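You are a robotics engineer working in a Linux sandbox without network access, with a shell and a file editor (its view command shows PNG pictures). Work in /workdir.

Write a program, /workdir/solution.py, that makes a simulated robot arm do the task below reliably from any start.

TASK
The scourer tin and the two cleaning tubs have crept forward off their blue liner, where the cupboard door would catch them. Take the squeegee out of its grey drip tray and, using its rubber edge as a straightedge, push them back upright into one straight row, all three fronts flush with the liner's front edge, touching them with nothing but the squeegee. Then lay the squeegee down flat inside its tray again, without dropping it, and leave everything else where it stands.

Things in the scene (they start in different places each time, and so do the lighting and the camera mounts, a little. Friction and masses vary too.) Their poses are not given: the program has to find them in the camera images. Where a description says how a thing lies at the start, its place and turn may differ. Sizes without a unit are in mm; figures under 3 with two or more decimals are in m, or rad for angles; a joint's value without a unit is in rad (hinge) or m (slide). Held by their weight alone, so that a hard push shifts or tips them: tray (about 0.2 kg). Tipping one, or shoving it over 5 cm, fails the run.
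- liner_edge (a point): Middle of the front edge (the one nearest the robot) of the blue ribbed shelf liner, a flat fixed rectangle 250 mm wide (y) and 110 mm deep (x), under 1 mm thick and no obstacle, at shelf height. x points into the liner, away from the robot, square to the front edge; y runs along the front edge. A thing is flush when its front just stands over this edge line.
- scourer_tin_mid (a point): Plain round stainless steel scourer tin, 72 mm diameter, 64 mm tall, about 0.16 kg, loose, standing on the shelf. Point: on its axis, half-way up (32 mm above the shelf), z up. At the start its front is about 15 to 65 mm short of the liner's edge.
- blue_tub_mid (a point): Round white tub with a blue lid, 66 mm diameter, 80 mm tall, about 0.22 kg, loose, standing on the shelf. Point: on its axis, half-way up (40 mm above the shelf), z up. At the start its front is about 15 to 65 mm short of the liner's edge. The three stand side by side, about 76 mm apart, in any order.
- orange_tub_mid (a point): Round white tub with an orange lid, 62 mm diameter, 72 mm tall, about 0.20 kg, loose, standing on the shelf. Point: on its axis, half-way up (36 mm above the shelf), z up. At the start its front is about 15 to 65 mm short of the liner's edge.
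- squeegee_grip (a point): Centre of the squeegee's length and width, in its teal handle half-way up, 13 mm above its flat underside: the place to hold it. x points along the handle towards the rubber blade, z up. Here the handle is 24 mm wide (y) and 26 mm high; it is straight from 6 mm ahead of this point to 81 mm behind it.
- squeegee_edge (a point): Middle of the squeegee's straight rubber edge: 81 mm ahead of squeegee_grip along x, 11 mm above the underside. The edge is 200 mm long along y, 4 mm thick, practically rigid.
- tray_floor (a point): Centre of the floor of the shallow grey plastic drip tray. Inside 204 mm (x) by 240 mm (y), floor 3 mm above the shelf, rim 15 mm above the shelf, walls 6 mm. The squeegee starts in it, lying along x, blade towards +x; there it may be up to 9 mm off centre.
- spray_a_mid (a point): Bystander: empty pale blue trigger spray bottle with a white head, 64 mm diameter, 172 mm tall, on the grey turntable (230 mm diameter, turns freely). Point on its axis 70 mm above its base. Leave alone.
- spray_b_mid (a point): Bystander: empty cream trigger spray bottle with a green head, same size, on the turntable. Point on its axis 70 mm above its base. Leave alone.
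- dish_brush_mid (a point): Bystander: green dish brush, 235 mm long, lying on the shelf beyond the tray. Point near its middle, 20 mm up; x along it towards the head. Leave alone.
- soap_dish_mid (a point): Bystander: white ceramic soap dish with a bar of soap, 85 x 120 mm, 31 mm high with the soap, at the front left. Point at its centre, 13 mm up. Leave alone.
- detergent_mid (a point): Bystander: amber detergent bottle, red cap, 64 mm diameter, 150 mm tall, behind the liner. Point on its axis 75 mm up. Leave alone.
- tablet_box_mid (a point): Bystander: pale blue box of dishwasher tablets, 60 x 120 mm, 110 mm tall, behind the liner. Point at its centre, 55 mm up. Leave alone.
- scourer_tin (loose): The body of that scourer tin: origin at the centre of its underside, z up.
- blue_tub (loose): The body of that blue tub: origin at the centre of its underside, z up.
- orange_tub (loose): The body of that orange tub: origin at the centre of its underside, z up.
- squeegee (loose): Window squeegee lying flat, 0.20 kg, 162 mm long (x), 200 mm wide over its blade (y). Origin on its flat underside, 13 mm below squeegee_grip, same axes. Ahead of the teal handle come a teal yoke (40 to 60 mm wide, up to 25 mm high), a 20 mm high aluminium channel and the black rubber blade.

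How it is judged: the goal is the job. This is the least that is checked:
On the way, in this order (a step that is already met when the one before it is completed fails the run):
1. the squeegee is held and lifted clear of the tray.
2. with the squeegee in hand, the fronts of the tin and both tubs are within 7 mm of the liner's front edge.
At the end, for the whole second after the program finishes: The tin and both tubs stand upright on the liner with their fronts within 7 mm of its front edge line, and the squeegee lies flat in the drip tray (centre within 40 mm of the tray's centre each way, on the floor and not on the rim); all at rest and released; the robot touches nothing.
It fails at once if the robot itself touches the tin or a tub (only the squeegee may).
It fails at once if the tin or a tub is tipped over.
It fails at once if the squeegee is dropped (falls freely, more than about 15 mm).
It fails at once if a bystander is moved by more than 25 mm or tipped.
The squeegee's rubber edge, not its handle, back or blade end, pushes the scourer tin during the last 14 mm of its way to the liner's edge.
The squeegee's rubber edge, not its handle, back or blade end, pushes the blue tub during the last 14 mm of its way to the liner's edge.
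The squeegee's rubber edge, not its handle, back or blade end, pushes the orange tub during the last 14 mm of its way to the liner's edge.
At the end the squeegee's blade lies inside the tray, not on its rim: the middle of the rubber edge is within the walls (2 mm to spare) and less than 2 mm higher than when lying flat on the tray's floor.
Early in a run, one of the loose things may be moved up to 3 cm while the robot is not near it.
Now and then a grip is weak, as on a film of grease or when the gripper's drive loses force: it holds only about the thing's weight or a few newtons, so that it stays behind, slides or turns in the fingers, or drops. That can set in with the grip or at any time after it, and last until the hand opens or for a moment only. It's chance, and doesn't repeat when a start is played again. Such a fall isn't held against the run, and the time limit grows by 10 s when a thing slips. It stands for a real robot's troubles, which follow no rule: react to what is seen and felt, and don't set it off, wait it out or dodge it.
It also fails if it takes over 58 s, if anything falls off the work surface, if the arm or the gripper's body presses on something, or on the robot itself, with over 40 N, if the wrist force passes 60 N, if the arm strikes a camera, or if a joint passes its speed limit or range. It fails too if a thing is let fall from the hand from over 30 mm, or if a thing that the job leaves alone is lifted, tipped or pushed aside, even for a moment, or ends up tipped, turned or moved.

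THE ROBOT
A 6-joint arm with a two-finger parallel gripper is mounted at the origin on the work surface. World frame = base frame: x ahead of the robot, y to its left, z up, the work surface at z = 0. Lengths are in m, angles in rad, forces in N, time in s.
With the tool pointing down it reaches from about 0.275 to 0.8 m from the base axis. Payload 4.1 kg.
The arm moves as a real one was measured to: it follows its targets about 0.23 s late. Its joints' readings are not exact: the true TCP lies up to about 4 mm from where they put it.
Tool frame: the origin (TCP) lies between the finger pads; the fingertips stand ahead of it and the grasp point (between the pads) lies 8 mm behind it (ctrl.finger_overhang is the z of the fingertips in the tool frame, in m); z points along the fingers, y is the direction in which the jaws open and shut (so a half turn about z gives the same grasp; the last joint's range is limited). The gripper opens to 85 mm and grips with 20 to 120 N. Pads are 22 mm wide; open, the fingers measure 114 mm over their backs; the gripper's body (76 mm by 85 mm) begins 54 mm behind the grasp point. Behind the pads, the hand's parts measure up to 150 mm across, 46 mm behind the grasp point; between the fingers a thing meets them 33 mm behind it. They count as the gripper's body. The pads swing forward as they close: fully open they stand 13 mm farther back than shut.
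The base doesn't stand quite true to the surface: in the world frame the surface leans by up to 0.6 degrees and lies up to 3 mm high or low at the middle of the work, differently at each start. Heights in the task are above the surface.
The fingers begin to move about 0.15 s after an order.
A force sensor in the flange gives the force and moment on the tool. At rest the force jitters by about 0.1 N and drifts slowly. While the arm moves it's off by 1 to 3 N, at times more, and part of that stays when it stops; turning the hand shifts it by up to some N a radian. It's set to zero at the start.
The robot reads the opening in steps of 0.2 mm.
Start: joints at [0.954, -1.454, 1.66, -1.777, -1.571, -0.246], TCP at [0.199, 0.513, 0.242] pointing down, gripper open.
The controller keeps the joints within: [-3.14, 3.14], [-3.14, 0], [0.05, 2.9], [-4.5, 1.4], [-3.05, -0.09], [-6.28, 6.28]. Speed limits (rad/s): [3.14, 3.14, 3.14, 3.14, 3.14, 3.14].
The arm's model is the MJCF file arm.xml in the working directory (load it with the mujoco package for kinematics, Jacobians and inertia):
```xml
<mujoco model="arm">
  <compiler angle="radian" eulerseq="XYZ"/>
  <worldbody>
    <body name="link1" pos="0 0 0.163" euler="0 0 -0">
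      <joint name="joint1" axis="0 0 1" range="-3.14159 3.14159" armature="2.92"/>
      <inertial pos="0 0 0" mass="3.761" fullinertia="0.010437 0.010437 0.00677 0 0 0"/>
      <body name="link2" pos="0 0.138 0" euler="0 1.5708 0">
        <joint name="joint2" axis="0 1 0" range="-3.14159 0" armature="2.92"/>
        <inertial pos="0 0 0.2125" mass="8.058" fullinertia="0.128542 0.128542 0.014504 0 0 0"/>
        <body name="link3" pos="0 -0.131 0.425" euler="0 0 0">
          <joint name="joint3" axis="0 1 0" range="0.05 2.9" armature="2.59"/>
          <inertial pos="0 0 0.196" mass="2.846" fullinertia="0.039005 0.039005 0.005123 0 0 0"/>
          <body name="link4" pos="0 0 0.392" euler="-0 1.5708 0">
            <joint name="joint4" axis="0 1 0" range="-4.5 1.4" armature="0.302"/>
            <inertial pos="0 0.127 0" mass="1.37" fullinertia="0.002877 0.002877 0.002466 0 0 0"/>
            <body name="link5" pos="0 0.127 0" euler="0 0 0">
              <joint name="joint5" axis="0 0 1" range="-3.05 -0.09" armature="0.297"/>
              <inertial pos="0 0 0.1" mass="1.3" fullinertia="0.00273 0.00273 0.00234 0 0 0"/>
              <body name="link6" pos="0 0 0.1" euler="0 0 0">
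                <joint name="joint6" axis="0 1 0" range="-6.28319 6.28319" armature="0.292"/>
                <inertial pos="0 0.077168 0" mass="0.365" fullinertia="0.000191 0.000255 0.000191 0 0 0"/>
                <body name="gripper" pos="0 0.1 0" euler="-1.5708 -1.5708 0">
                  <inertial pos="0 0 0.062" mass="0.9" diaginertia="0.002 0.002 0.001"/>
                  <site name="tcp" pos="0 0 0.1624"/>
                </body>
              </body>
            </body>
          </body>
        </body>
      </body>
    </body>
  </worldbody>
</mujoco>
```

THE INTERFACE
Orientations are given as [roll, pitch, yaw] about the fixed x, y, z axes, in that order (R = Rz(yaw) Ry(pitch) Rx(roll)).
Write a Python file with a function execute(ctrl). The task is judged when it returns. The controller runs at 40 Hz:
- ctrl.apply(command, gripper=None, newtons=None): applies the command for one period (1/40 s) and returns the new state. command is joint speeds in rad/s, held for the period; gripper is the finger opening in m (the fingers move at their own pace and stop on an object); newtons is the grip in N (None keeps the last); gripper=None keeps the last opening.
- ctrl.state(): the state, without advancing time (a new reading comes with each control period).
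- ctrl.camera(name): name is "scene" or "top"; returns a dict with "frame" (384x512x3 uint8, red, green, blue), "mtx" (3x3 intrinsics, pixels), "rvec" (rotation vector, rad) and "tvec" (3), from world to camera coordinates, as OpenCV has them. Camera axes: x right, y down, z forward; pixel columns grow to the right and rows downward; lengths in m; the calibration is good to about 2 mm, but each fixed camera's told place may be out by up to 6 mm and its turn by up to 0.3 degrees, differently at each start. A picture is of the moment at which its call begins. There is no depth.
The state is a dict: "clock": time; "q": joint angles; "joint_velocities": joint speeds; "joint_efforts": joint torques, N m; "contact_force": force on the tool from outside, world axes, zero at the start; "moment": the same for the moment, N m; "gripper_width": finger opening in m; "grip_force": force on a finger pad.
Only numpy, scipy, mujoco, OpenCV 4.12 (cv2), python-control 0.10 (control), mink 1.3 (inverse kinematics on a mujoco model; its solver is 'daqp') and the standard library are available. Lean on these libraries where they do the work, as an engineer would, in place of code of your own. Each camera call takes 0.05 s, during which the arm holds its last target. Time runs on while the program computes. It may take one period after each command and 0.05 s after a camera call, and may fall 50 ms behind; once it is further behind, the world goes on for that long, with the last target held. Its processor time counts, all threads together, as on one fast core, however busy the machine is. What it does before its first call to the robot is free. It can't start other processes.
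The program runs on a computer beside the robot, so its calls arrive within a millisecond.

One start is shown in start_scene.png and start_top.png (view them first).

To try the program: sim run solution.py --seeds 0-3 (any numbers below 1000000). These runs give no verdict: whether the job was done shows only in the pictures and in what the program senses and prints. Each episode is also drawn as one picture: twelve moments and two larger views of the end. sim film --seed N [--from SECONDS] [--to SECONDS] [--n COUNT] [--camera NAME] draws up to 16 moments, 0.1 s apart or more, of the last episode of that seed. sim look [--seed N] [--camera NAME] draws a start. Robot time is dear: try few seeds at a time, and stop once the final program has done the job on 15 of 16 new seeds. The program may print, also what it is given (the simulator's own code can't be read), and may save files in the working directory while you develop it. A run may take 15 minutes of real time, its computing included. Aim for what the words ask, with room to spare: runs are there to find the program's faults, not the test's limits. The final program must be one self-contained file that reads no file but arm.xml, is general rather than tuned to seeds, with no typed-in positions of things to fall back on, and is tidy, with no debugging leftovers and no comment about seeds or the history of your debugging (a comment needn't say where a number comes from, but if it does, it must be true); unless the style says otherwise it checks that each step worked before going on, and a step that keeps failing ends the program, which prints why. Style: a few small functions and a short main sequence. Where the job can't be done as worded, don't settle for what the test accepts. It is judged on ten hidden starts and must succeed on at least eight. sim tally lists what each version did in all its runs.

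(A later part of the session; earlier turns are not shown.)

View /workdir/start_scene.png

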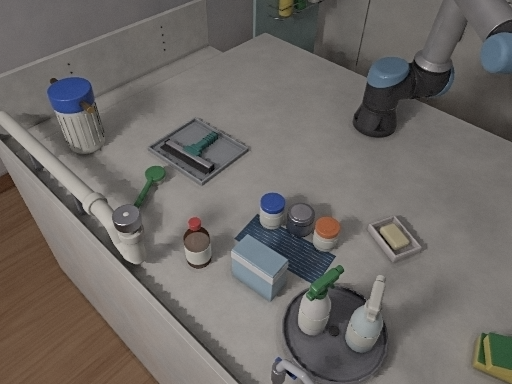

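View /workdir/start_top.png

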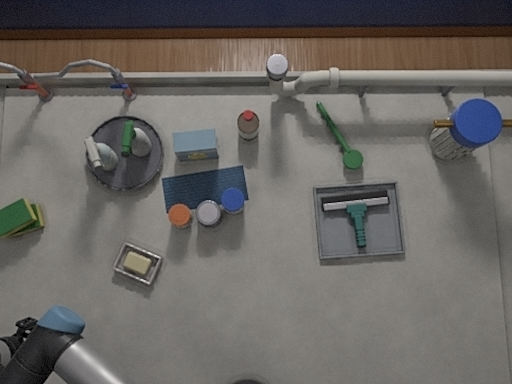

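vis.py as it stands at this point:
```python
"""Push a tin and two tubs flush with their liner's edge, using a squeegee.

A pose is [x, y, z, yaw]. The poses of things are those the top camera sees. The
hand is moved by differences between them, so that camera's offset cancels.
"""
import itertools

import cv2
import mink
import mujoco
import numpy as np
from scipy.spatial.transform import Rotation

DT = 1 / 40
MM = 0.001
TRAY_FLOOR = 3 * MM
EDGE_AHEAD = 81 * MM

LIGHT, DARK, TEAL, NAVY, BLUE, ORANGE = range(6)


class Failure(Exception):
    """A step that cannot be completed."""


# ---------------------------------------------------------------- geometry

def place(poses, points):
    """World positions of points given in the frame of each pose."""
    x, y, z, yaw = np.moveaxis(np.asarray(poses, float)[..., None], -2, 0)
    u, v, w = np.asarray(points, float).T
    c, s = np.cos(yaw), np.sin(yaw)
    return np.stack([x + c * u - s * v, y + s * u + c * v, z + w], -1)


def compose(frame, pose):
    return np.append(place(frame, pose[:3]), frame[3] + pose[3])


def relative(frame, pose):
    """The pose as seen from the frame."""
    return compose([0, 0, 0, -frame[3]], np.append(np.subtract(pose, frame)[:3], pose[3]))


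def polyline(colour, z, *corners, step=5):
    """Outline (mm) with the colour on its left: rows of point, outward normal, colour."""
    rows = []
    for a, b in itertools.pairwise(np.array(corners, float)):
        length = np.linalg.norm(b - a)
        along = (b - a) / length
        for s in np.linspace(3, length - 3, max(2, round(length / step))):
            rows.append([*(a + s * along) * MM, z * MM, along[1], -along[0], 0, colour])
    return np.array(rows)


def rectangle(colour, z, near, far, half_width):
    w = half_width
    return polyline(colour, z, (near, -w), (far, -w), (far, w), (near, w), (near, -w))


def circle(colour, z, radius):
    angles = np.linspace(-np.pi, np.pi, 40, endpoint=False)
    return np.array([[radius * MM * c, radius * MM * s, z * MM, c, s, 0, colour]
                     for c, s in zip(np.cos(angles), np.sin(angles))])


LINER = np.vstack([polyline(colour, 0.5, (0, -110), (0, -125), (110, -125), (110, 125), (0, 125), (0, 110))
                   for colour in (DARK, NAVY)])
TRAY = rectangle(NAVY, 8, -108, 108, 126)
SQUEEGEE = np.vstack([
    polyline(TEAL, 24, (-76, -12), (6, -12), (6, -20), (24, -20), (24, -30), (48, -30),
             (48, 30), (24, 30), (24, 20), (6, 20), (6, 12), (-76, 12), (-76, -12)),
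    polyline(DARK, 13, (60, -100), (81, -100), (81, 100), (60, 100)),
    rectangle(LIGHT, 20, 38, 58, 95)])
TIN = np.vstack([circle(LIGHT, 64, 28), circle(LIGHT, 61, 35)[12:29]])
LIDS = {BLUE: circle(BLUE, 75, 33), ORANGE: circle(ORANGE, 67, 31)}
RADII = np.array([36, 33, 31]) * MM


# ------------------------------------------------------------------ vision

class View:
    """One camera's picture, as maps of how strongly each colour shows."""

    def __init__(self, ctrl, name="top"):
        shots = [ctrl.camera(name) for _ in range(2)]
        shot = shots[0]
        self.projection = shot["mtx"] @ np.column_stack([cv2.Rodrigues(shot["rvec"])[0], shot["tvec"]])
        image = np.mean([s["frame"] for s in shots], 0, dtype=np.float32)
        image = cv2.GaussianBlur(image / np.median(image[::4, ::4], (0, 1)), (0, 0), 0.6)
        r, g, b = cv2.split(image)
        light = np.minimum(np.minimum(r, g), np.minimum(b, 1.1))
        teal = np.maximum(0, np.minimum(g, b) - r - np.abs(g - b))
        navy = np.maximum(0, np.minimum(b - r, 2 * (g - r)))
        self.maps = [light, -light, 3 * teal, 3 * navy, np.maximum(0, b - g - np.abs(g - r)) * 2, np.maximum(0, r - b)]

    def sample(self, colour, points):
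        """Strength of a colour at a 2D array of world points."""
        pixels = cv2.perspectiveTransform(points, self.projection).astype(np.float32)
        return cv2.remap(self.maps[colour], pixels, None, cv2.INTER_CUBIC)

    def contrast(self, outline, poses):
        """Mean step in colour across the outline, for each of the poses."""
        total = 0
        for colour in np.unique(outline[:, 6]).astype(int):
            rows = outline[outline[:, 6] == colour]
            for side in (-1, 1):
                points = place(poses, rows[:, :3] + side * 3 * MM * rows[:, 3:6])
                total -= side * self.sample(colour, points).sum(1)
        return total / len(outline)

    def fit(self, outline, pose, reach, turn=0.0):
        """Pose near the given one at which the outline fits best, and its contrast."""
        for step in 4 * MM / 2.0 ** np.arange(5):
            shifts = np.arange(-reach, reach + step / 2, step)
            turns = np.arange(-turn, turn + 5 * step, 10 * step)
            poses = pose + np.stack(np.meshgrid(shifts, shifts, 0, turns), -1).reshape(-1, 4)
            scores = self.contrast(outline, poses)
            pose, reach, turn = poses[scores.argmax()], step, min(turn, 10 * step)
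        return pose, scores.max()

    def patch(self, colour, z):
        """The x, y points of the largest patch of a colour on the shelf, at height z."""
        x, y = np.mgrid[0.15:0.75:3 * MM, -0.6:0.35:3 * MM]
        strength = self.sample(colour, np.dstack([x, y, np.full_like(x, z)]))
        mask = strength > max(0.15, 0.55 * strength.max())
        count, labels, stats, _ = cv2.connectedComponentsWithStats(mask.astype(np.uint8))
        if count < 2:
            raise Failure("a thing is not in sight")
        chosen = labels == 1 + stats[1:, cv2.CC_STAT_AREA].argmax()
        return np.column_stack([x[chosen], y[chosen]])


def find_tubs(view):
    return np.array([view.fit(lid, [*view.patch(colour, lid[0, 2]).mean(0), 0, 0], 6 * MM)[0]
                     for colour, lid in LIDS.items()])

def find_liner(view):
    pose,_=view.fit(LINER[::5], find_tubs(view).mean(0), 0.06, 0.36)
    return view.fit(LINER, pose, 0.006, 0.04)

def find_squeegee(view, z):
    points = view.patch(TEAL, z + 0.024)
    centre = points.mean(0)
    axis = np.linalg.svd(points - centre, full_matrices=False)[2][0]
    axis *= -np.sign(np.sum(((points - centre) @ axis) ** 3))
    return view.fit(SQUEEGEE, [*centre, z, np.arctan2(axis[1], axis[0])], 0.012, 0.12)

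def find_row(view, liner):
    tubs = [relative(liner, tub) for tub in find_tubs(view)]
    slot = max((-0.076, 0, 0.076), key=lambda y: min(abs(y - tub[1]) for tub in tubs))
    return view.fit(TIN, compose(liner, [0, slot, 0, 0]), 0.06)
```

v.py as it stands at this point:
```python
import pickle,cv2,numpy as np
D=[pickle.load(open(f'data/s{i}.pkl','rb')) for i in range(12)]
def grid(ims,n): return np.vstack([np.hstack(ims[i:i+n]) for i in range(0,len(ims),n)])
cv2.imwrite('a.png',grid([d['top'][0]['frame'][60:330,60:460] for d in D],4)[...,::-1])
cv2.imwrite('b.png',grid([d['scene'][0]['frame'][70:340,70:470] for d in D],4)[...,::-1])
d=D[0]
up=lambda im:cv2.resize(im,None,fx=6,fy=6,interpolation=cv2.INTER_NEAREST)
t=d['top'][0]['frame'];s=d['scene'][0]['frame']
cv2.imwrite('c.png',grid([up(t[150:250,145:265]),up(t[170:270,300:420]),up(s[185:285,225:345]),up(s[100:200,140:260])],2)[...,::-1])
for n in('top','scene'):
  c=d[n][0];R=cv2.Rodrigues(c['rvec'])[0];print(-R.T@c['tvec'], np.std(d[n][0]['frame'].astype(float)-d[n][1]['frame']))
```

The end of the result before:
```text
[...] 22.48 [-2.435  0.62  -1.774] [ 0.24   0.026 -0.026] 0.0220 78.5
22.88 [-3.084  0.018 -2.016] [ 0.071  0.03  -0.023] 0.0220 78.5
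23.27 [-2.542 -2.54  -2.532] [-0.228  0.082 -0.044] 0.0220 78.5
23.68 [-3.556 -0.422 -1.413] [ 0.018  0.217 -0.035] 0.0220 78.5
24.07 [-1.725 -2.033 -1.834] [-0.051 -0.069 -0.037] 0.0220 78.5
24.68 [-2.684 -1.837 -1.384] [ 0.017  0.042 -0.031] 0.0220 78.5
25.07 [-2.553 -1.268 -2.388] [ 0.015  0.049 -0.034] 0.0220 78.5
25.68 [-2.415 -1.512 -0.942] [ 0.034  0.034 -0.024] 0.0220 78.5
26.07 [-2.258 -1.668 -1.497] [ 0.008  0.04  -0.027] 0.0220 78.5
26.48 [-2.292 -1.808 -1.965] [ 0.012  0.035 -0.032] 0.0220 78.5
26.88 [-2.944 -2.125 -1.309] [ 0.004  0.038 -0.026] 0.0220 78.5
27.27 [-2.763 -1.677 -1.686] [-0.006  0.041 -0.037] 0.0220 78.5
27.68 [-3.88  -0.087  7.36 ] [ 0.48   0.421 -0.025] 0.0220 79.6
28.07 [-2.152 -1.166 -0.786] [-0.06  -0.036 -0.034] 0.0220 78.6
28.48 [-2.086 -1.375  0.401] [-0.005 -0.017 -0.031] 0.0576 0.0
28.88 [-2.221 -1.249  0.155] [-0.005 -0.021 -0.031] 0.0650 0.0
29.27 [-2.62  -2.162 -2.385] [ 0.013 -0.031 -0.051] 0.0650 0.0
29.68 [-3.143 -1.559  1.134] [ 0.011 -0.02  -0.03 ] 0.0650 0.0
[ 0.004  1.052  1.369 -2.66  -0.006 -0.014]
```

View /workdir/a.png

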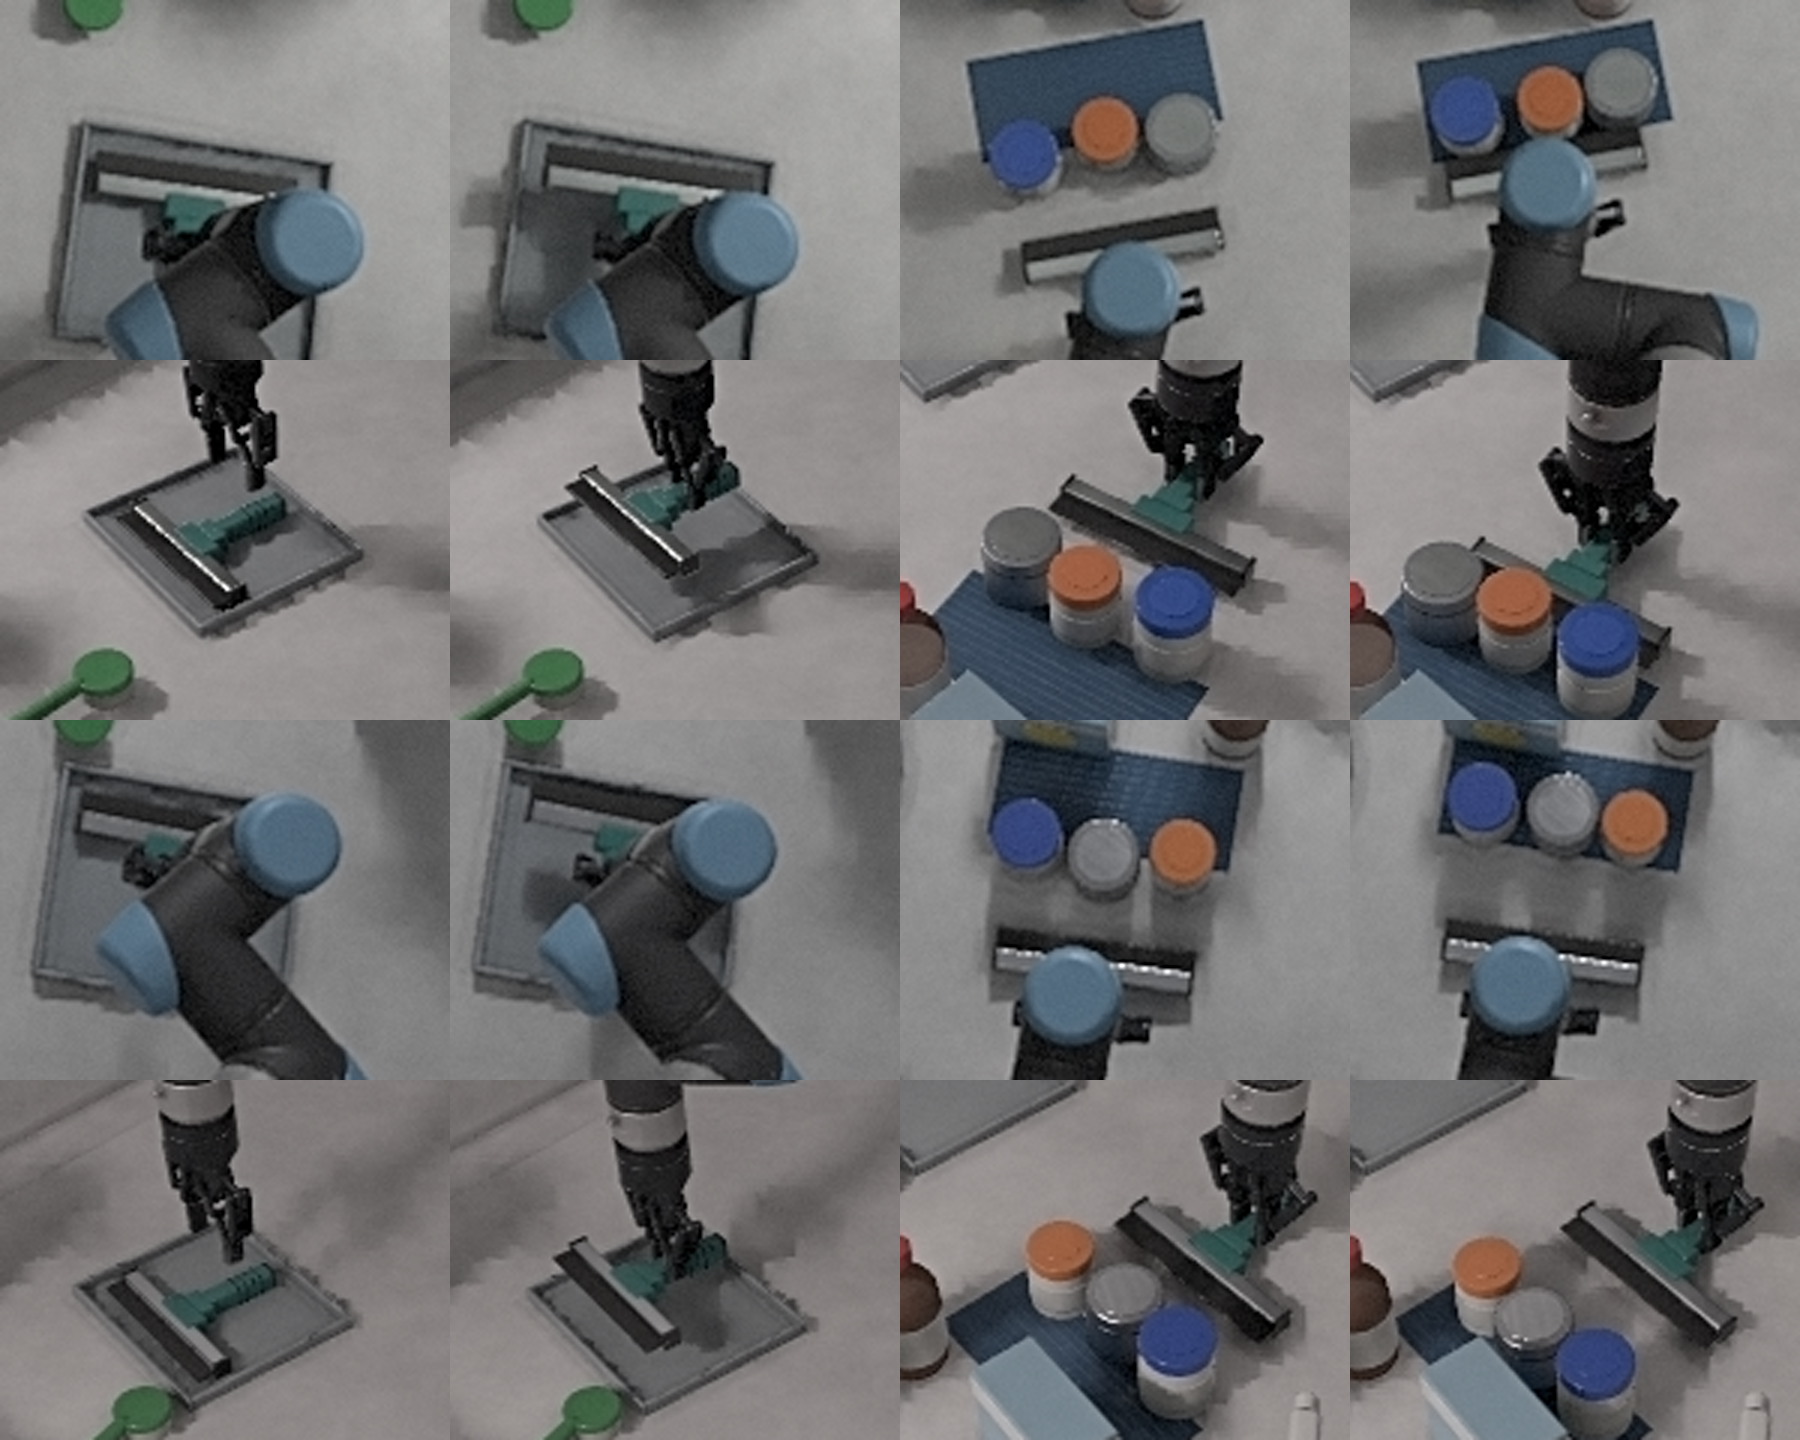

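```bash
cd /workdir; cat > solution.py <<'E'
"""Push a tin and two tubs flush with their liner's edge, using a squeegee.

A pose is [x, y, z, yaw]. Things are placed as the top camera sees them, and the
hand's offset from that is measured on the held squeegee, so camera errors cancel.
"""
import itertools

import cv2
import mink
import mujoco
import numpy as np

DT = 1 / 40
MM = 0.001

EDGE_AHEAD = 81 * MM                       # rubber edge, ahead of the squeegee's origin
TRAY_FLOOR = 3 * MM
RADII = np.array([36, 33, 31]) * MM        # tin, blue tub, orange tub
SPACING = 76 * MM

GRIP = np.array([-18, 0, 20, 0]) * MM      # TCP on the squeegee: pads just behind the yoke
OPEN = 75 * MM
FIRM, GENTLE = 80, 20                      # grip forces
CARRY_Z, PUSH_Z, RIM_Z = 50 * MM, 8 * MM, 10 * MM   # heights of the squeegee's underside
STAND_OFF = 35 * MM                        # from the rubber edge to the foremost front
FLUSH = np.array([5, 3, 3]) * MM           # the steel tin is seen less sharply than the lids

LIGHT, DARK, TEAL, SLATE, BLUE, ORANGE = range(6)


class Failure(Exception):
    """The job cannot go on."""


class Retry(Exception):
    """The squeegee has to be laid down and taken afresh."""


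# ---------------------------------------------------------------- geometry

def place(poses, points):
    """World positions of points given in the frame of each pose."""
    x, y, z, yaw = np.moveaxis(np.asarray(poses, float)[..., None], -2, 0)
    u, v, w = np.asarray(points, float).T
    c, s = np.cos(yaw), np.sin(yaw)
    return np.stack([x + c * u - s * v, y + s * u + c * v, z + w], -1)


def compose(frame, pose):
    """World pose of a pose given in the frame."""
    return np.append(place(frame, pose[:3]), frame[3] + pose[3])


def relative(frame, pose):
    """A world pose as seen from the frame."""
    return compose([0, 0, 0, -frame[3]], np.append((pose - frame)[:3], pose[3]))


def at_height(pose, z):
    return np.array([pose[0], pose[1], z, pose[3]])


# An outline has a row per point: position, outward normal, colour on its inner side.

def polyline(colour, z, *corners):
    """Outline through corners (mm), anticlockwise."""
    rows = []
    for a, b in itertools.pairwise(np.array(corners, float)):
        length = np.linalg.norm(b - a)
        along = (b - a) / length
        for s in np.linspace(3, length - 3, max(2, round(length / 5))):
            rows.append([*(a + s * along) * MM, z * MM, along[1], -along[0], 0, colour])
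    return np.array(rows)


def rectangle(colour, z, near, far, side):
    return polyline(colour, z, (near, -side), (far, -side), (far, side), (near, side), (near, -side))


def arc(colour, z, radius, start=0, stop=360):
    angles = np.radians(np.arange(start, stop, 10) + 5)
    return np.array([[radius * MM * c, radius * MM * s, z * MM, c, s, 0, colour]
                     for c, s in zip(np.cos(angles), np.sin(angles))])


def drooped(outline, angle):
    """The outline turned about the line between the finger pads."""
    turn = cv2.Rodrigues(np.array([0.0, angle, 0.0]))[0].T
    points = (outline[:, :3] - GRIP[:3]) @ turn + GRIP[:3]
    return np.column_stack([points, outline[:, 3:6] @ turn, outline[:, 6]])


LINER = polyline(DARK, 0.5, (0, -110), (0, -125), (110, -125), (110, 125), (0, 125), (0, 110))
TRAY = rectangle(SLATE, 8, -108, 108, 126)
TIN = np.vstack([arc(LIGHT, 64, 28, 60, 300), arc(LIGHT, 61, 35, -90, 90)])
LIDS = {BLUE: arc(BLUE, 75, 33), ORANGE: arc(ORANGE, 67, 31)}
SQUEEGEE = np.vstack([
    polyline(TEAL, 24, (-76, -12), (6, -12), (6, -20), (24, -20), (24, -30), (48, -30),
             (48, 30), (24, 30), (24, 20), (6, 20), (6, 12), (-76, 12), (-76, -12)),
    polyline(DARK, 13, (38, -100), (81, -100), (81, 100), (38, 100)),
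    rectangle(LIGHT, 20, 38, 58, 95)])
BLADE_ENDS = SQUEEGEE[np.abs(SQUEEGEE[:, 1]) > 55 * MM]     # not hidden under the wrist


def rim_gaps(tray, squeegee):
    """How far each point of the squeegee's outline lies outside the middle of the tray's rim."""
    points = place(relative(tray, squeegee), SQUEEGEE[:, :3])
    return (np.abs(points[:, :2]) - [105 * MM, 123 * MM]).max(1)


# ------------------------------------------------------------------ vision

class View:
    """A camera's picture, as maps of how strongly each colour shows."""

    def __init__(self, ctrl, name, shift=(0, 0, 0)):
        first, second = ctrl.camera(name), ctrl.camera(name)
        turn = cv2.Rodrigues(first["rvec"])[0]
        self.projection = first["mtx"] @ np.column_stack([turn, first["tvec"] + turn @ shift[:3]])
        image = first["frame"].astype(np.float32) + second["frame"]
        r, g, b = cv2.split(cv2.GaussianBlur(image / np.median(image[::4, ::4], (0, 1)), (0, 0), 0.6))
        light = np.minimum(np.minimum(r, g), np.minimum(b, 1.1))
        self.maps = {LIGHT: light,
                     DARK: -light,
                     TEAL: 3 * np.maximum(0, np.minimum(g, b) - r - np.abs(g - b)),
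                     SLATE: np.clip(10 * (b - r), -0.2, 0.4),
                     BLUE: 2 * np.maximum(0, b - g - np.abs(g - r)),
                     ORANGE: np.maximum(0, r - b)}

    def sample(self, colour, points):
        """Strength of a colour at a 2D array of world points."""
        pixels = cv2.perspectiveTransform(points, self.projection).astype(np.float32)
        return cv2.remap(self.maps[colour], pixels, None, cv2.INTER_CUBIC)

    def contrast(self, outline, poses):
        """Mean step in colour across the outline, for each of the poses."""
        total = 0
        for colour in np.unique(outline[:, 6]):
            rows = outline[outline[:, 6] == colour]
            inner, outer = (place(poses, rows[:, :3] + side * MM * rows[:, 3:6]) for side in (-3, 3))
            total += (self.sample(colour, inner) - self.sample(colour, outer)).sum(1)
        return total / len(outline)

    def fit(self, outline, pose, reach, turn=0.0):
        """Pose near the given one at which the outline fits best, and its contrast there."""
        for step in 4 * MM / 2.0 ** np.arange(5):
            shifts = np.arange(-reach, reach + step / 2, step)
            turns = np.arange(-turn, turn + 5 * step, 10 * step)
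            poses = pose + np.stack(np.meshgrid(shifts, shifts, 0, turns), -1).reshape(-1, 4)
            scores = self.contrast(outline, poses)
            pose, reach, turn = poses[scores.argmax()], step, min(turn, 10 * step)
        return pose, scores.max()

    def find(self, what, outline, guess, reach, turn=0.0):
        pose, contrast = self.fit(outline, guess, reach, turn)
        if contrast < 0.06:
            raise Failure(f"cannot make out the {what}")
        return pose

    def patch(self, what, colour, z):
        """The x, y points of the largest patch of a colour within reach, taken to lie at height z."""
        x, y = np.mgrid[0.2:0.75:3 * MM, -0.6:0.3:3 * MM]
        strength = self.sample(colour, np.dstack([x, y, np.full_like(x, z)]))
        mask = strength > max(0.15, 0.55 * strength.max())
        count, labels, stats, _ = cv2.connectedComponentsWithStats(mask.astype(np.uint8))
        if count < 2:
            raise Failure(f"the {what} is not in sight")
        largest = labels == 1 + stats[1:, cv2.CC_STAT_AREA].argmax()
        return np.column_stack([x[largest], y[largest]])


def find_tubs(view):
    return [view.find("tub", lid, [*view.patch("tub", colour, lid[0, 2]).mean(0), 0, 0], 8 * MM)
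            for colour, lid in LIDS.items()]


def find_squeegee(view, z):
    """Pose of the squeegee lying free with its underside at height z."""
    points = view.patch("squeegee", TEAL, z + 24 * MM)
    centre = points.mean(0)
    axis = np.linalg.svd(points - centre, full_matrices=False)[2][0]
    fits = [view.fit(SQUEEGEE, [*centre, z, np.arctan2(v, u)], 28 * MM, 0.28) for u, v in (axis, -axis)]
    return view.find("squeegee", SQUEEGEE, max(fits, key=lambda fit: fit[1])[0], 0)


class Shelf:
    """What the cameras tell of the things on the shelf."""

    def __init__(self, ctrl):
        self.ctrl = ctrl
        top, scene = View(ctrl, "top"), View(ctrl, "scene")
        self.squeegee = find_squeegee(top, TRAY_FLOOR)
        self.scene_shift = scene.find("squeegee", SQUEEGEE, self.squeegee, 32 * MM) - self.squeegee
        self.tray = top.find("tray", TRAY, at_height(self.squeegee, 0), 24 * MM, 0.2)
        self.liner = top.find("liner", LINER, np.mean(find_tubs(top), 0), 60 * MM, 0.36)

    def top(self):
        return View(self.ctrl, "top")

    def scene(self):
        return View(self.ctrl, "scene", self.scene_shift)

    def row(self):
        """Fronts and sideways places of the tin and the tubs, from the middle of the liner's edge."""
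        top = self.top()
        tubs = [relative(self.liner, tub) for tub in find_tubs(top)]
        gap = max((-SPACING, 0, SPACING), key=lambda y: min(abs(y - tub[1]) for tub in tubs))
        tin = top.find("tin", TIN, compose(self.liner, [-10 * MM, gap, 0, 0]), 56 * MM)
        centres = np.array([relative(self.liner, tin), *tubs])
        return centres[:, 0] - RADII, centres[:, 1]

    def lying_squeegee(self):
        """Pose of the free squeegee, whether in the tray, across its rim or on the shelf."""
        scene = self.scene()
        pose = find_squeegee(scene, TRAY_FLOOR)
        gaps = rim_gaps(self.tray, pose)
        return pose if gaps.max() < MM else find_squeegee(scene, RIM_Z if gaps.min() < 0 else 0)

    def edge_at(self, x, y, z=PUSH_Z):
        """Pose of the squeegee with the middle of its rubber edge at x, y of the liner."""
        return compose(self.liner, [x - EDGE_AHEAD, y, z, 0])

    def corner(self, aside, ahead):
        """Waypoint that keeps the blade off the row, between a pose aside of it and one ahead of it."""
        aside, ahead = relative(self.liner, aside), relative(self.liner, ahead)
        return compose(self.liner, [min(aside[0], ahead[0]), aside[1], CARRY_Z, 0])


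# ------------------------------------------------------------------ motion

class Arm:
    """The arm, hand pointing down, steered by the pose a squeegee has in its fingers."""

    def __init__(self, ctrl):
        self.ik = mink.Configuration(mujoco.MjModel.from_xml_path("arm.xml"))
        self.task = mink.FrameTask("tcp", "site", position_cost=1.0, orientation_cost=1.0)
        self.ctrl, self.state = ctrl, ctrl.state()
        self.ik.update(self.state["q"])
        tcp = self.ik.get_transform_frame_to_world("tcp", "site")
        self.tcp = np.append(tcp.translation(), tcp.rotation().compute_yaw_radians())
        self.offset = np.zeros(4)           # from a pose as seen to the same pose as the joints have it
        self.grasp_offset = np.zeros(4)     # the best guess of it while the hand is empty
        self.holding = False

    @property
    def pose(self):
        return compose(self.tcp - self.offset, -GRIP)

    def calibrate(self, seen):
        """Take note of where the held squeegee is seen to be."""
        self.offset = self.tcp - compose(seen, GRIP)

    def step(self, tcp):
        turn = mink.SO3.from_rpy_radians(np.pi, 0, tcp[3])
        self.task.set_target(mink.SE3.from_rotation_and_translation(turn, tcp[:3]))
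        speeds = np.clip(mink.solve_ik(self.ik, [self.task], DT, "daqp", 1e-6), -2.5, 2.5)
        self.ik.integrate_inplace(speeds, DT)
        self.tcp, self.state = tcp, self.ctrl.apply(speeds)

    def settle(self, seconds=0.35):
        for _ in range(round(seconds / DT)):
            self.step(self.tcp)

    def move(self, pose, speed=0.25, press=np.inf):
        """Move in a line; give way and return False if pushed up by more than `press` newtons."""
        start, rest = self.tcp, self.state["contact_force"][2]
        change = compose(pose, GRIP) + self.offset - start
        length = max(np.linalg.norm(change[:3]), 0.3 * abs(change[3]))
        seconds = max(length / speed, 2.2 * np.sqrt(length))
        for s in np.linspace(0, 1, round(seconds / DT) + 2)[1:]:
            self.step(start + change * s ** 3 * (10 - 15 * s + 6 * s * s))
            if self.state["contact_force"][2] - rest > press:
                self.step(self.tcp + [0, 0, 0.35 * speed, 0])
                return False
        return True

    def fingers(self, opening, newtons, seconds=0.7):
        self.ctrl.apply(np.zeros(6), opening, newtons)
        self.settle(seconds)


# ------------------------------------------------------------------- steps

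def check_grip(arm, shelf):
    """Make sure the squeegee is firmly and levelly held, and return where it is seen."""
    arm.settle()
    if arm.state["gripper_width"] < 15 * MM or arm.state["grip_force"] < GENTLE:
        raise Retry("the fingers have no hold on the squeegee")
    scene = shelf.scene()
    pose, level = scene.fit(SQUEEGEE, arm.pose, 24 * MM)
    turned = max(scene.fit(drooped(SQUEEGEE, angle), arm.pose, 24 * MM)[1]
                 for angle in (-0.15, 0.15, 0.3, 0.45, 0.6, 0.75))
    if level < max(turned, 0.08):
        raise Retry("the squeegee has turned in the fingers")
    return pose


def grasp(arm, shelf):
    """Close the fingers on the handle, wherever the squeegee lies."""
    arm.offset = arm.grasp_offset
    arm.move(at_height(shelf.squeegee, 0.1), 0.4)
    arm.settle()
    pose = shelf.lying_squeegee()
    arm.move(at_height(pose, 0.04))
    if not arm.move(pose, 0.04, press=10):
        raise Retry("the fingers met something on the way to the handle")
    arm.fingers(0, FIRM)
    if arm.state["gripper_width"] > 30 * MM:        # on the yoke, which is wider than the handle
        arm.fingers(OPEN, FIRM)
        arm.move(compose(pose, [-12 * MM, 0, 0, 0]))
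        arm.fingers(0, FIRM)
    if arm.state["gripper_width"] > 30 * MM:
        raise Retry("the fingers did not close on the handle")
    arm.holding = True
    return pose


def pick_up(arm, shelf):
    pose = grasp(arm, shelf)
    if pose[2] == RIM_Z:
        arm.move(at_height(arm.pose, CARRY_Z))
        arm.move(at_height(shelf.tray, CARRY_Z))
        raise Retry("the squeegee lay askew on the tray's rim")
    arm.move(at_height(arm.pose, CARRY_Z), 0.08)
    arm.calibrate(check_grip(arm, shelf))


def lay_down(arm, shelf):
    """Lower the squeegee in a grip gentle enough to let it settle flat, release it and look at it."""
    if arm.holding and arm.state["gripper_width"] > 15 * MM:
        floor = TRAY_FLOOR if rim_gaps(shelf.tray, arm.pose).min() < 0 else 0
        arm.fingers(0, GENTLE, 0.1)
        arm.move(at_height(arm.pose, floor + 8 * MM), 0.035, press=20)
        arm.move(at_height(arm.pose, floor - 3 * MM), 0.004, press=6)
    arm.fingers(OPEN, GENTLE)
    arm.holding = False
    arm.move(at_height(arm.pose, 0.1))
    arm.settle()
    shelf.tray = shelf.scene().find("tray", TRAY, shelf.tray, 32 * MM, 0.16)
    shelf.squeegee = shelf.lying_squeegee()


def face_row(arm, shelf):
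    """Bring the squeegee down in front of the row and sight its blade against the liner."""
    fronts, sides = shelf.row()
    ready = shelf.edge_at(fronts.min() - STAND_OFF, sides.mean())
    arm.move(shelf.corner(arm.pose, ready))
    arm.move(at_height(ready, CARRY_Z))
    check_grip(arm, shelf)
    if not arm.move(ready, 0.04, press=8):
        raise Retry("the squeegee met the shelf too soon")
    arm.settle()
    arm.calibrate(shelf.top().find("blade", BLADE_ENDS, ready, 12 * MM, 0.04))


def straighten_row(arm, shelf):
    """Push to just short of the edge, correct by where the tubs stop, push home. Returns the fronts."""
    face_row(arm, shelf)
    fronts, sides = shelf.row()
    for aim in (-9 * MM, 0, 0, 0):
        if np.all(fronts > -FLUSH):
            break
        if fronts.min() > aim - 3 * MM:
            continue
        middle = (sides.min() + sides.max()) / 2
        arm.move(shelf.edge_at(fronts.min() - 10 * MM, middle), 0.06)
        arm.move(shelf.edge_at(aim, middle), 0.025)
        arm.settle()
        arm.move(shelf.edge_at(aim - STAND_OFF, middle), 0.06)
        arm.settle()
        fronts, sides = shelf.row()
        error = fronts[1:].min() - aim
        if error < -5 * MM:
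            raise Retry("the squeegee gave way while pushing")
        arm.calibrate(compose(arm.pose, [error, 0, 0, 0]))
    return fronts


def put_away(arm, shelf):
    """Lay the squeegee in the middle of its tray, checking the grip just before the rim."""
    shelf.tray = shelf.scene().find("tray", TRAY, shelf.tray, 32 * MM, 0.16)
    arm.move(at_height(arm.pose, CARRY_Z))
    way = np.linspace(arm.pose, shelf.corner(shelf.tray, arm.pose), 100)
    outside = list(itertools.takewhile(lambda pose: rim_gaps(shelf.tray, pose).min() > 20 * MM, way))
    if outside:
        arm.move(outside[-1])
    check_grip(arm, shelf)
    arm.move(way[-1])
    arm.move(at_height(shelf.tray, CARRY_Z))
    arm.calibrate(check_grip(arm, shelf))
    arm.move(at_height(shelf.tray, 30 * MM))
    lay_down(arm, shelf)
    if rim_gaps(shelf.tray, shelf.squeegee).max() > -8 * MM:
        raise Retry("the squeegee does not lie well inside the tray")


def with_squeegee(step, arm, shelf):
    """Do a step that needs the squeegee in hand, taking it afresh whenever it slips."""
    for _ in range(4):
        try:
            if not arm.holding:
                pick_up(arm, shelf)
            return step(arm, shelf)
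        except Retry as trouble:
            reason = str(trouble)
            print(f"{arm.state['clock']:.1f} s: {reason}")
            lay_down(arm, shelf)
    raise Failure(f"{step.__name__} keeps failing: {reason}")


def execute(ctrl):
    arm = Arm(ctrl)
    try:
        shelf = Shelf(ctrl)
        arm.grasp_offset = 0.4 * shelf.scene_shift      # between the two cameras' opinions
        arm.fingers(OPEN, GENTLE, 0)
        fronts = with_squeegee(straighten_row, arm, shelf)
        with_squeegee(put_away, arm, shelf)
        if np.any(np.abs(fronts) > FLUSH):
            raise Failure(f"the row would not come flush, fronts at {np.round(fronts / MM, 1)} mm")
        print(f"Done: fronts at {np.round(fronts / MM, 1)} mm from the edge, squeegee in its tray")
    except Failure as failure:
        print(f"Stopped: {failure}")
E
cat > t5.py <<'E'
from solution import *
import pickle,sys,glob
np.set_printoptions(precision=1,suppress=True,linewidth=200)
class C:
    def __init__(s,im): s.im=im;s.i=0
    def camera(s,n):
        while s.im[s.i][1]!=n: s.i+=1
        s.i+=1;return s.im[s.i-1][2]
if __name__=='__main__':
 for f in sorted(glob.glob('data/run_*.pkl')):
    st,im=pickle.load(open(f,'rb'));c=C(im);sh=Shelf(c);print(f,sh.scene_shift*1e3)
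    ik=mink.Configuration(mujoco.MjModel.from_xml_path("arm.xml"))
    for i in range(4,len(im),4):
        t=im[i][0];c.i=i;fr,si=sh.row();c.i=i;top=sh.top();sc=sh.scene()
        ik.update(min(st,key=lambda s:abs(s['clock']-t))['q']);T=ik.get_transform_frame_to_world("tcp","site")
        p=compose(np.append(T.translation(),T.rotation().compute_yaw_radians()),[.016,0,-.017,0])
        a,s=sc.fit(TRAY,sh.tray,.032,.16);b,sb=top.fit(BLADE_ENDS,p,.02,.04)
        print('%5.1f'%t,fr*1e3,si[:1]*1e3,'tray',(a-sh.tray)*1e3,'%.2f'%s,'droop',np.array([sc.fit(drooped(SQUEEGEE,k),p,.024)[1] for k in (-.15,0,.15,.3,.6)])*100,'blade',(b-p)*1e3,'%.2f'%sb)
 for i in range(12):
    d=pickle.load(open(f'data/s{i}.pkl','rb'));c=C([(0,n,d[n][k]) for k0 in (0,2,0) for n in('top','scene') for k in (k0,k0+1)]);sh=Shelf(c);r=sh.row();p=sh.lying_squeegee();a,s=sh.scene().fit(TRAY,sh.tray,.032,.16)
    print(i,np.ravel(r)*1e3,(p-sh.squeegee)*1e3,relative(sh.tray,p)*1e3,(a-sh.tray)*1e3,'%.2f'%s)
E
python t5.py
```

```text
data/run_19718361.pkl [-11.2  -1.8   0.    0. ]
  2.9 [-36.7 -23.1 -23.1] [2.2] tray [-3.3  8.2  0.   5. ] 0.08 droop [2.5 3.1 6.5 8.  5.1] blade [ -7.   22.    0.  -27.5] 0.24
  5.3 [-36.8 -23.4 -23.1] [2.4] tray [2.7 5.2 0.  2.5] 0.11 droop [20.9 21.5 20.8 20.  16.8] blade [ 6.3  1.5  0.  12.5] 0.25
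  6.4 [-36.8 -23.1 -23.1] [2.4] tray [5.5 5.5 0.  2.5] 0.09 droop [21.2 21.3 20.2 19.  15.7] blade [  3.3   4.5   0.  -40. ] 0.19
  7.7 [-36.8 -23.1 -23. ] [2.4] tray [ 3.8  5.8  0.  10. ] 0.09 droop [18.6 19.7 18.6 17.3 15. ] blade [ 5.   2.7  0.  -7.5] 0.40
  9.9 [-36.7 -23.2 -23. ] [2.2] tray [ 1.7  5.8  0.  -2.5] 0.11 droop [27.7 29.2 27.4 25.7 24.6] blade [ 7.7  0.8  0.  -2.5] 0.39
 13.2 [-36.7 -23.2 -23.2] [2.2] tray [-7.  -6.   0.  12.5] 0.09 droop [21.7 22.6 21.3 20.  18.7] blade [ 7.5  1.   0.  -5. ] 0.51
 15.7 [-10.2 -10.6 -10.7] [1.4] tray [ 1.5  6.2  0.  -5. ] 0.11 droop [11.8 12.  11.5 10.8  9.8] blade [ 6.8  1.3  0.  -5. ] 0.44
 17.1 [-10.2 -10.9 -10.9] [1.4] tray [0.7 6.  0.  7.5] 0.11 droop [21.1 21.7 20.8 19.6 19. ] blade [ 7.2  1.3  0.  -5. ] 0.50
 18.7 [-0.3 -1.3 -1.5] [1.7] tray [ 0.2  6.5  0.  10. ] 0.11 droop [12.4 12.4 11.7 11.2 10.5] blade [ 6.8  1.   0.  -5. ] 0.43
 20.3 [-0.1 -0.7 -1.3] [1.8] tray [0.3 6.  0.  7.5] 0.11 droop [21.4 22.1 20.7 19.5 18.8] blade [ 7.2  1.   0.  -5. ] 0.51
 21.9 [-0.1 -0.9 -1.3] [1.8] tray [0.7 6.  0.  7.5] 0.11 droop [24.7 25.9 24.3 23.3 22.7] blade [ 7.3  1.   0.  -2.5] 0.50
 25.2 [-0.1 -0.7 -1.3] [1.8] tray [ 1.5  6.5  0.  10. ] 0.10 droop [20.8 20.6 19.6 18.5 15.2] blade [16.3 -1.5  0.  -7.5] 0.20
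 26.2 [-0.1 -1.3 -1.3] [1.8] tray [2.2 6.  0.  2.5] 0.11 droop [22.2 22.2 21.  19.9 16.9] blade [ 12.5  -6.    0.  115. ] 0.24
 30.9 [-0.1 -1.1 -1.3] [1.8] tray [-1.5  7.5  0.   5. ] 0.09 droop [1.5 2.4 2.5 2.6 4.4] blade [-17.8  19.2   0.  -50. ] 0.16
data/run_19833794.pkl [13.7 -3.   0.   0. ]
  2.7 [-46.6 -44.  -31.5] [-78.2] tray [-18.    5.5   0.    7.5] 0.02 droop [ 4.   4.4  5.2  5.7 11.7] blade [-13.5  19.5   0.  -20. ] 0.21
  5.2 [-46.6 -44.1 -31.6] [-77.9] tray [ 15.5   7.5   0.  -10. ] 0.02 droop [22.2 23.2 22.6 22.  21.4] blade [ -3.5  13.    0.  -10. ] 0.29
  6.2 [-46.6 -44.1 -31.7] [-78.2] tray [6.3 8.5 0.  7.5] 0.02 droop [21.6 23.3 22.6 21.3 22.3] blade [ -3.5  12.5   0.  -10. ] 0.30
  7.5 [-46.6 -44.2 -31.6] [-78.2] tray [  4.5   8.7   0.  -12.5] 0.02 droop [20.3 22.4 22.4 20.7 20.8] blade [-4.5 12.5  0.  -7.5] 0.30
  9.4 [-46.6 -44.4 -31.8] [-78.2] tray [10.5  9.2  0.   5. ] 0.01 droop [22.2 25.6 27.8 26.6 25.1] blade [ -5.5  11.    0.  -15. ] 0.43
 13.1 [-46.8 -44.  -31.7] [-77.9] tray [  6.5   9.2   0.  -10. ] 0.02 droop [18.2 20.7 22.3 21.5 20.4] blade [ -5.  11.   0. -10.] 0.45
 15.7 [-16.1  -9.6 -10.4] [-71.4] tray [ 9. 10.  0. 20.] 0.02 droop [ 9.5 11.1 11.8 11.8 11.5] blade [ -4.8  11.2   0.  -10. ] 0.35
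 17.0 [-9.5 -9.6 -9.7] [-76.1] tray [ 9.  10.2  0.  22.5] 0.01 droop [17.  19.9 21.2 20.2 18.9] blade [ -5.   11.5   0.  -12.5] 0.45
 18.6 [ 0.4 -0.2 -0.3] [-75.9] tray [-4.  11.8  0.  27.5] 0.01 droop [ 9.4 10.6 11.5 11.7 11.4] blade [ -4.5  11.3   0.  -12.5] 0.33
 20.2 [ 0.4 -0.1 -0.1] [-75.9] tray [-20.8  14.8   0.   10. ] 0.02 droop [19.4 22.6 23.8 22.8 21.5] blade [ -5.   11.5   0.  -12.5] 0.45
 21.8 [ 0.4 -0.2 -0. ] [-75.9] tray [ 8.5  9.2  0.  12.5] 0.02 droop [19.6 22.3 23.1 22.2 21.8] blade [ -5.   11.5   0.  -12.5] 0.44
 24.8 [ 0.4 -0.5  0.1] [-75.9] tray [ 7.  10.   0.  12.5] 0.02 droop [21.  22.5 22.3 21.2 21.8] blade [-3.8 11.3  0.  -7.5] 0.28
 25.8 [ 0.4 -0.3 -0.1] [-75.9] tray [-6.7 13.5  0.  80. ] 0.03 droop [23.  25.3 23.9 23.4 24.2] blade [ -3.5  13.    0.  -10. ] 0.30
 30.1 [ 0.4 -0.2 -0.3] [-75.9] tray [-13.2  13.5   0.   42.5] 0.02 droop [2.9 2.7 3.3 4.3 5.7] blade [-19.5  21.    0.  -40. ] 0.18
data/run_20075809.pkl [ 0.5 18.5  0.   0. ]
  2.8 [-46.5 -38.8 -29.7] [2.] tray [-4.  -7.5  0.  10. ] 0.14 droop [3.2 3.9 4.9 6.  6.6] blade [-12.8   9.3   0.    2.5] 0.20
  5.2 [-46.5 -38.6 -29.7] [2.] tray [-2.2  1.   0.   5. ] 0.13 droop [22.3 22.5 21.8 21.  20.6] blade [  2.    3.7   0.  -10. ] 0.21
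  6.2 [-46.5 -38.9 -29.7] [2.2] tray [-2.2  1.2  0.   2.5] 0.12 droop [26.  25.8 24.8 23.2 19.3] blade [15.5 21.3  0.  32.5] 0.16
  7.4 [-46.5 -38.7 -30.1] [2.2] tray [-2.8  0.5  0.   2.5] 0.11 droop [22.7 23.4 22.1 20.8 19.2] blade [  1.3   3.7   0.  -12.5] 0.25
  9.4 [-46.5 -38.7 -30.3] [2.] tray [-2.5  0.3  0.   2.5] 0.15 droop [27.5 28.  27.1 26.  26.1] blade [2.5 1.3 0.  0. ] 0.36
 12.7 [-46.5 -38.5 -30.4] [2.] tray [-2.2  0.   0.   2.5] 0.15 droop [23.8 25.2 24.2 22.4 21.5] blade [ 2.5  1.3  0.  -2.5] 0.46
 15.2 [-10.2 -11.6 -11.6] [0.2] tray [-2.5  0.3  0.   2.5] 0.15 droop [9.  9.2 8.7 8.3 9.3] blade [ 1.8  1.8  0.  -7.5] 0.33
 16.6 [-10.  -11.6 -11.6] [-0.] tray [-2.5  0.3  0.   2.5] 0.15 droop [20.7 22.1 21.4 19.8 18.9] blade [ 2.   1.5  0.  -2.5] 0.39
 18.2 [-0.4 -1.8 -1.4] [-0.1] tray [-2.8  0.   0.   5. ] 0.15 droop [8.1 8.5 8.1 7.7 8.6] blade [ 1.8  1.5  0.  -2.5] 0.32
 19.8 [-0.1 -2.1 -1.3] [-0.3] tray [-2.5  0.3  0.   2.5] 0.15 droop [23.  24.3 23.6 22.  20.3] blade [ 2.2  1.5  0.  -2.5] 0.45
 21.4 [-0.1 -1.7 -1.4] [-0.] tray [-2.8  0.   0.   5. ] 0.15 droop [27.2 28.3 26.9 25.  25. ] blade [2.5 1.3 0.  0. ] 0.46
 24.4 [-0.1 -2.1 -1.3] [-0.3] tray [-2.3  1.3  0.   2.5] 0.13 droop [23.8 23.7 22.5 21.1 18.8] blade [15.  -0.3  0.  10. ] 0.16
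 25.3 [-0.1 -2.2 -1.3] [-0.3] tray [-2.5  0.5  0.   5. ] 0.13 droop [25.1 24.9 24.1 22.7 19.9] blade [  1.8   3.2   0.  -12.5] 0.17
 30.0 [-0.1 -1.8 -1.5] [-0.] tray [-2.2  0.   0.   2.5] 0.14 droop [1.2 2.9 2.9 4.7 5.5] blade [-18.    8.5   0.   27.5] 0.12
0 [-36.7 -23.2 -23.1   2.2 -74.   72.6] [ 0.1 -0.2  0.   4.7] [-3.5  7.8  3.   9.7] [-7.2 -6.8  0.  15. ] 0.09
1 [-46.6 -44.4 -31.8 -78.2  76.3  -4.7] [ 0.   0.   0.  -0.5] [-0.4  9.1  3.  27. ] [-21.5   4.5   0.   -2.5] 0.03
2 [-46.5 -38.3 -30.1   2.   78.7 -74.8] [-0.1 -0.3  0.   8.3] [  0.7   7.4   3.  -14.2] [-4.2 -7.3  0.  10. ] 0.14
3 [-43.5 -26.6 -53.9  77.2  -2.2 -76.9] [ 0.  -0.2  0.   4.7] [ 8.2 -2.1  3.  32.2] [-3.  -1.2  0.   2.5] 0.14
4 [-33.5 -41.5 -17.6 -75.3  80.1   1.2] [-0.1  0.8  0.  -3.1] [ 9.   9.7  3.  -8.1] [-7.  5.  0.  5.] 0.09
5 [-57.9 -55.6 -39.9   1.  -78.9  78.2] [ 0.1 -0.8  0.   9.9] [-2.5  6.6  3.  27.4] [-4. -6.  0.  5.] 0.17
6 [-30.7 -57.6 -12.3  -1.1  80.7 -75.5] [ 0.1  0.3  0.  -0.6] [-6.2 -3.7  3.  26.9] [-4.  -0.2  0.   2.5] 0.11
7 [-50.  -23.2 -44.4  76.1  -0.5 -74.7] [-0.   0.   0.   2.4] [ 1.5 -6.5  3.  -0.1] [-3.8 -1.3  0.  -5. ] 0.12
8 [-54.8 -48.7 -17.    0.2  75.  -77.7] [-0.  -0.3  0.   1.3] [ -5.   -0.2   3.  -46.2] [-11.5   1.    0.    7.5] 0.08
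9 [-55.  -26.  -29.4  78.1  -4.8 -76. ] [0.2 0.4 0.  0.2] [ 1.6  3.8  3.  17.7] [-0.3 -2.8  0.  -2.5] 0.15
10 [-40.8 -33.4 -33.6   2.9  77.6 -79.1] [ 0.1 -0.2  0.   4.6] [ -2.8   9.4   3.  -12.9] [-8.7 -3.   0.   2.5] 0.13
11 [-33.2 -51.4 -14.5  75.1 -73.2   0.6] [-0.1  0.3  0.  -1.8] [0.7 1.2 3.  3.2] [-3.5 -1.5  0.  -5. ] 0.17
```

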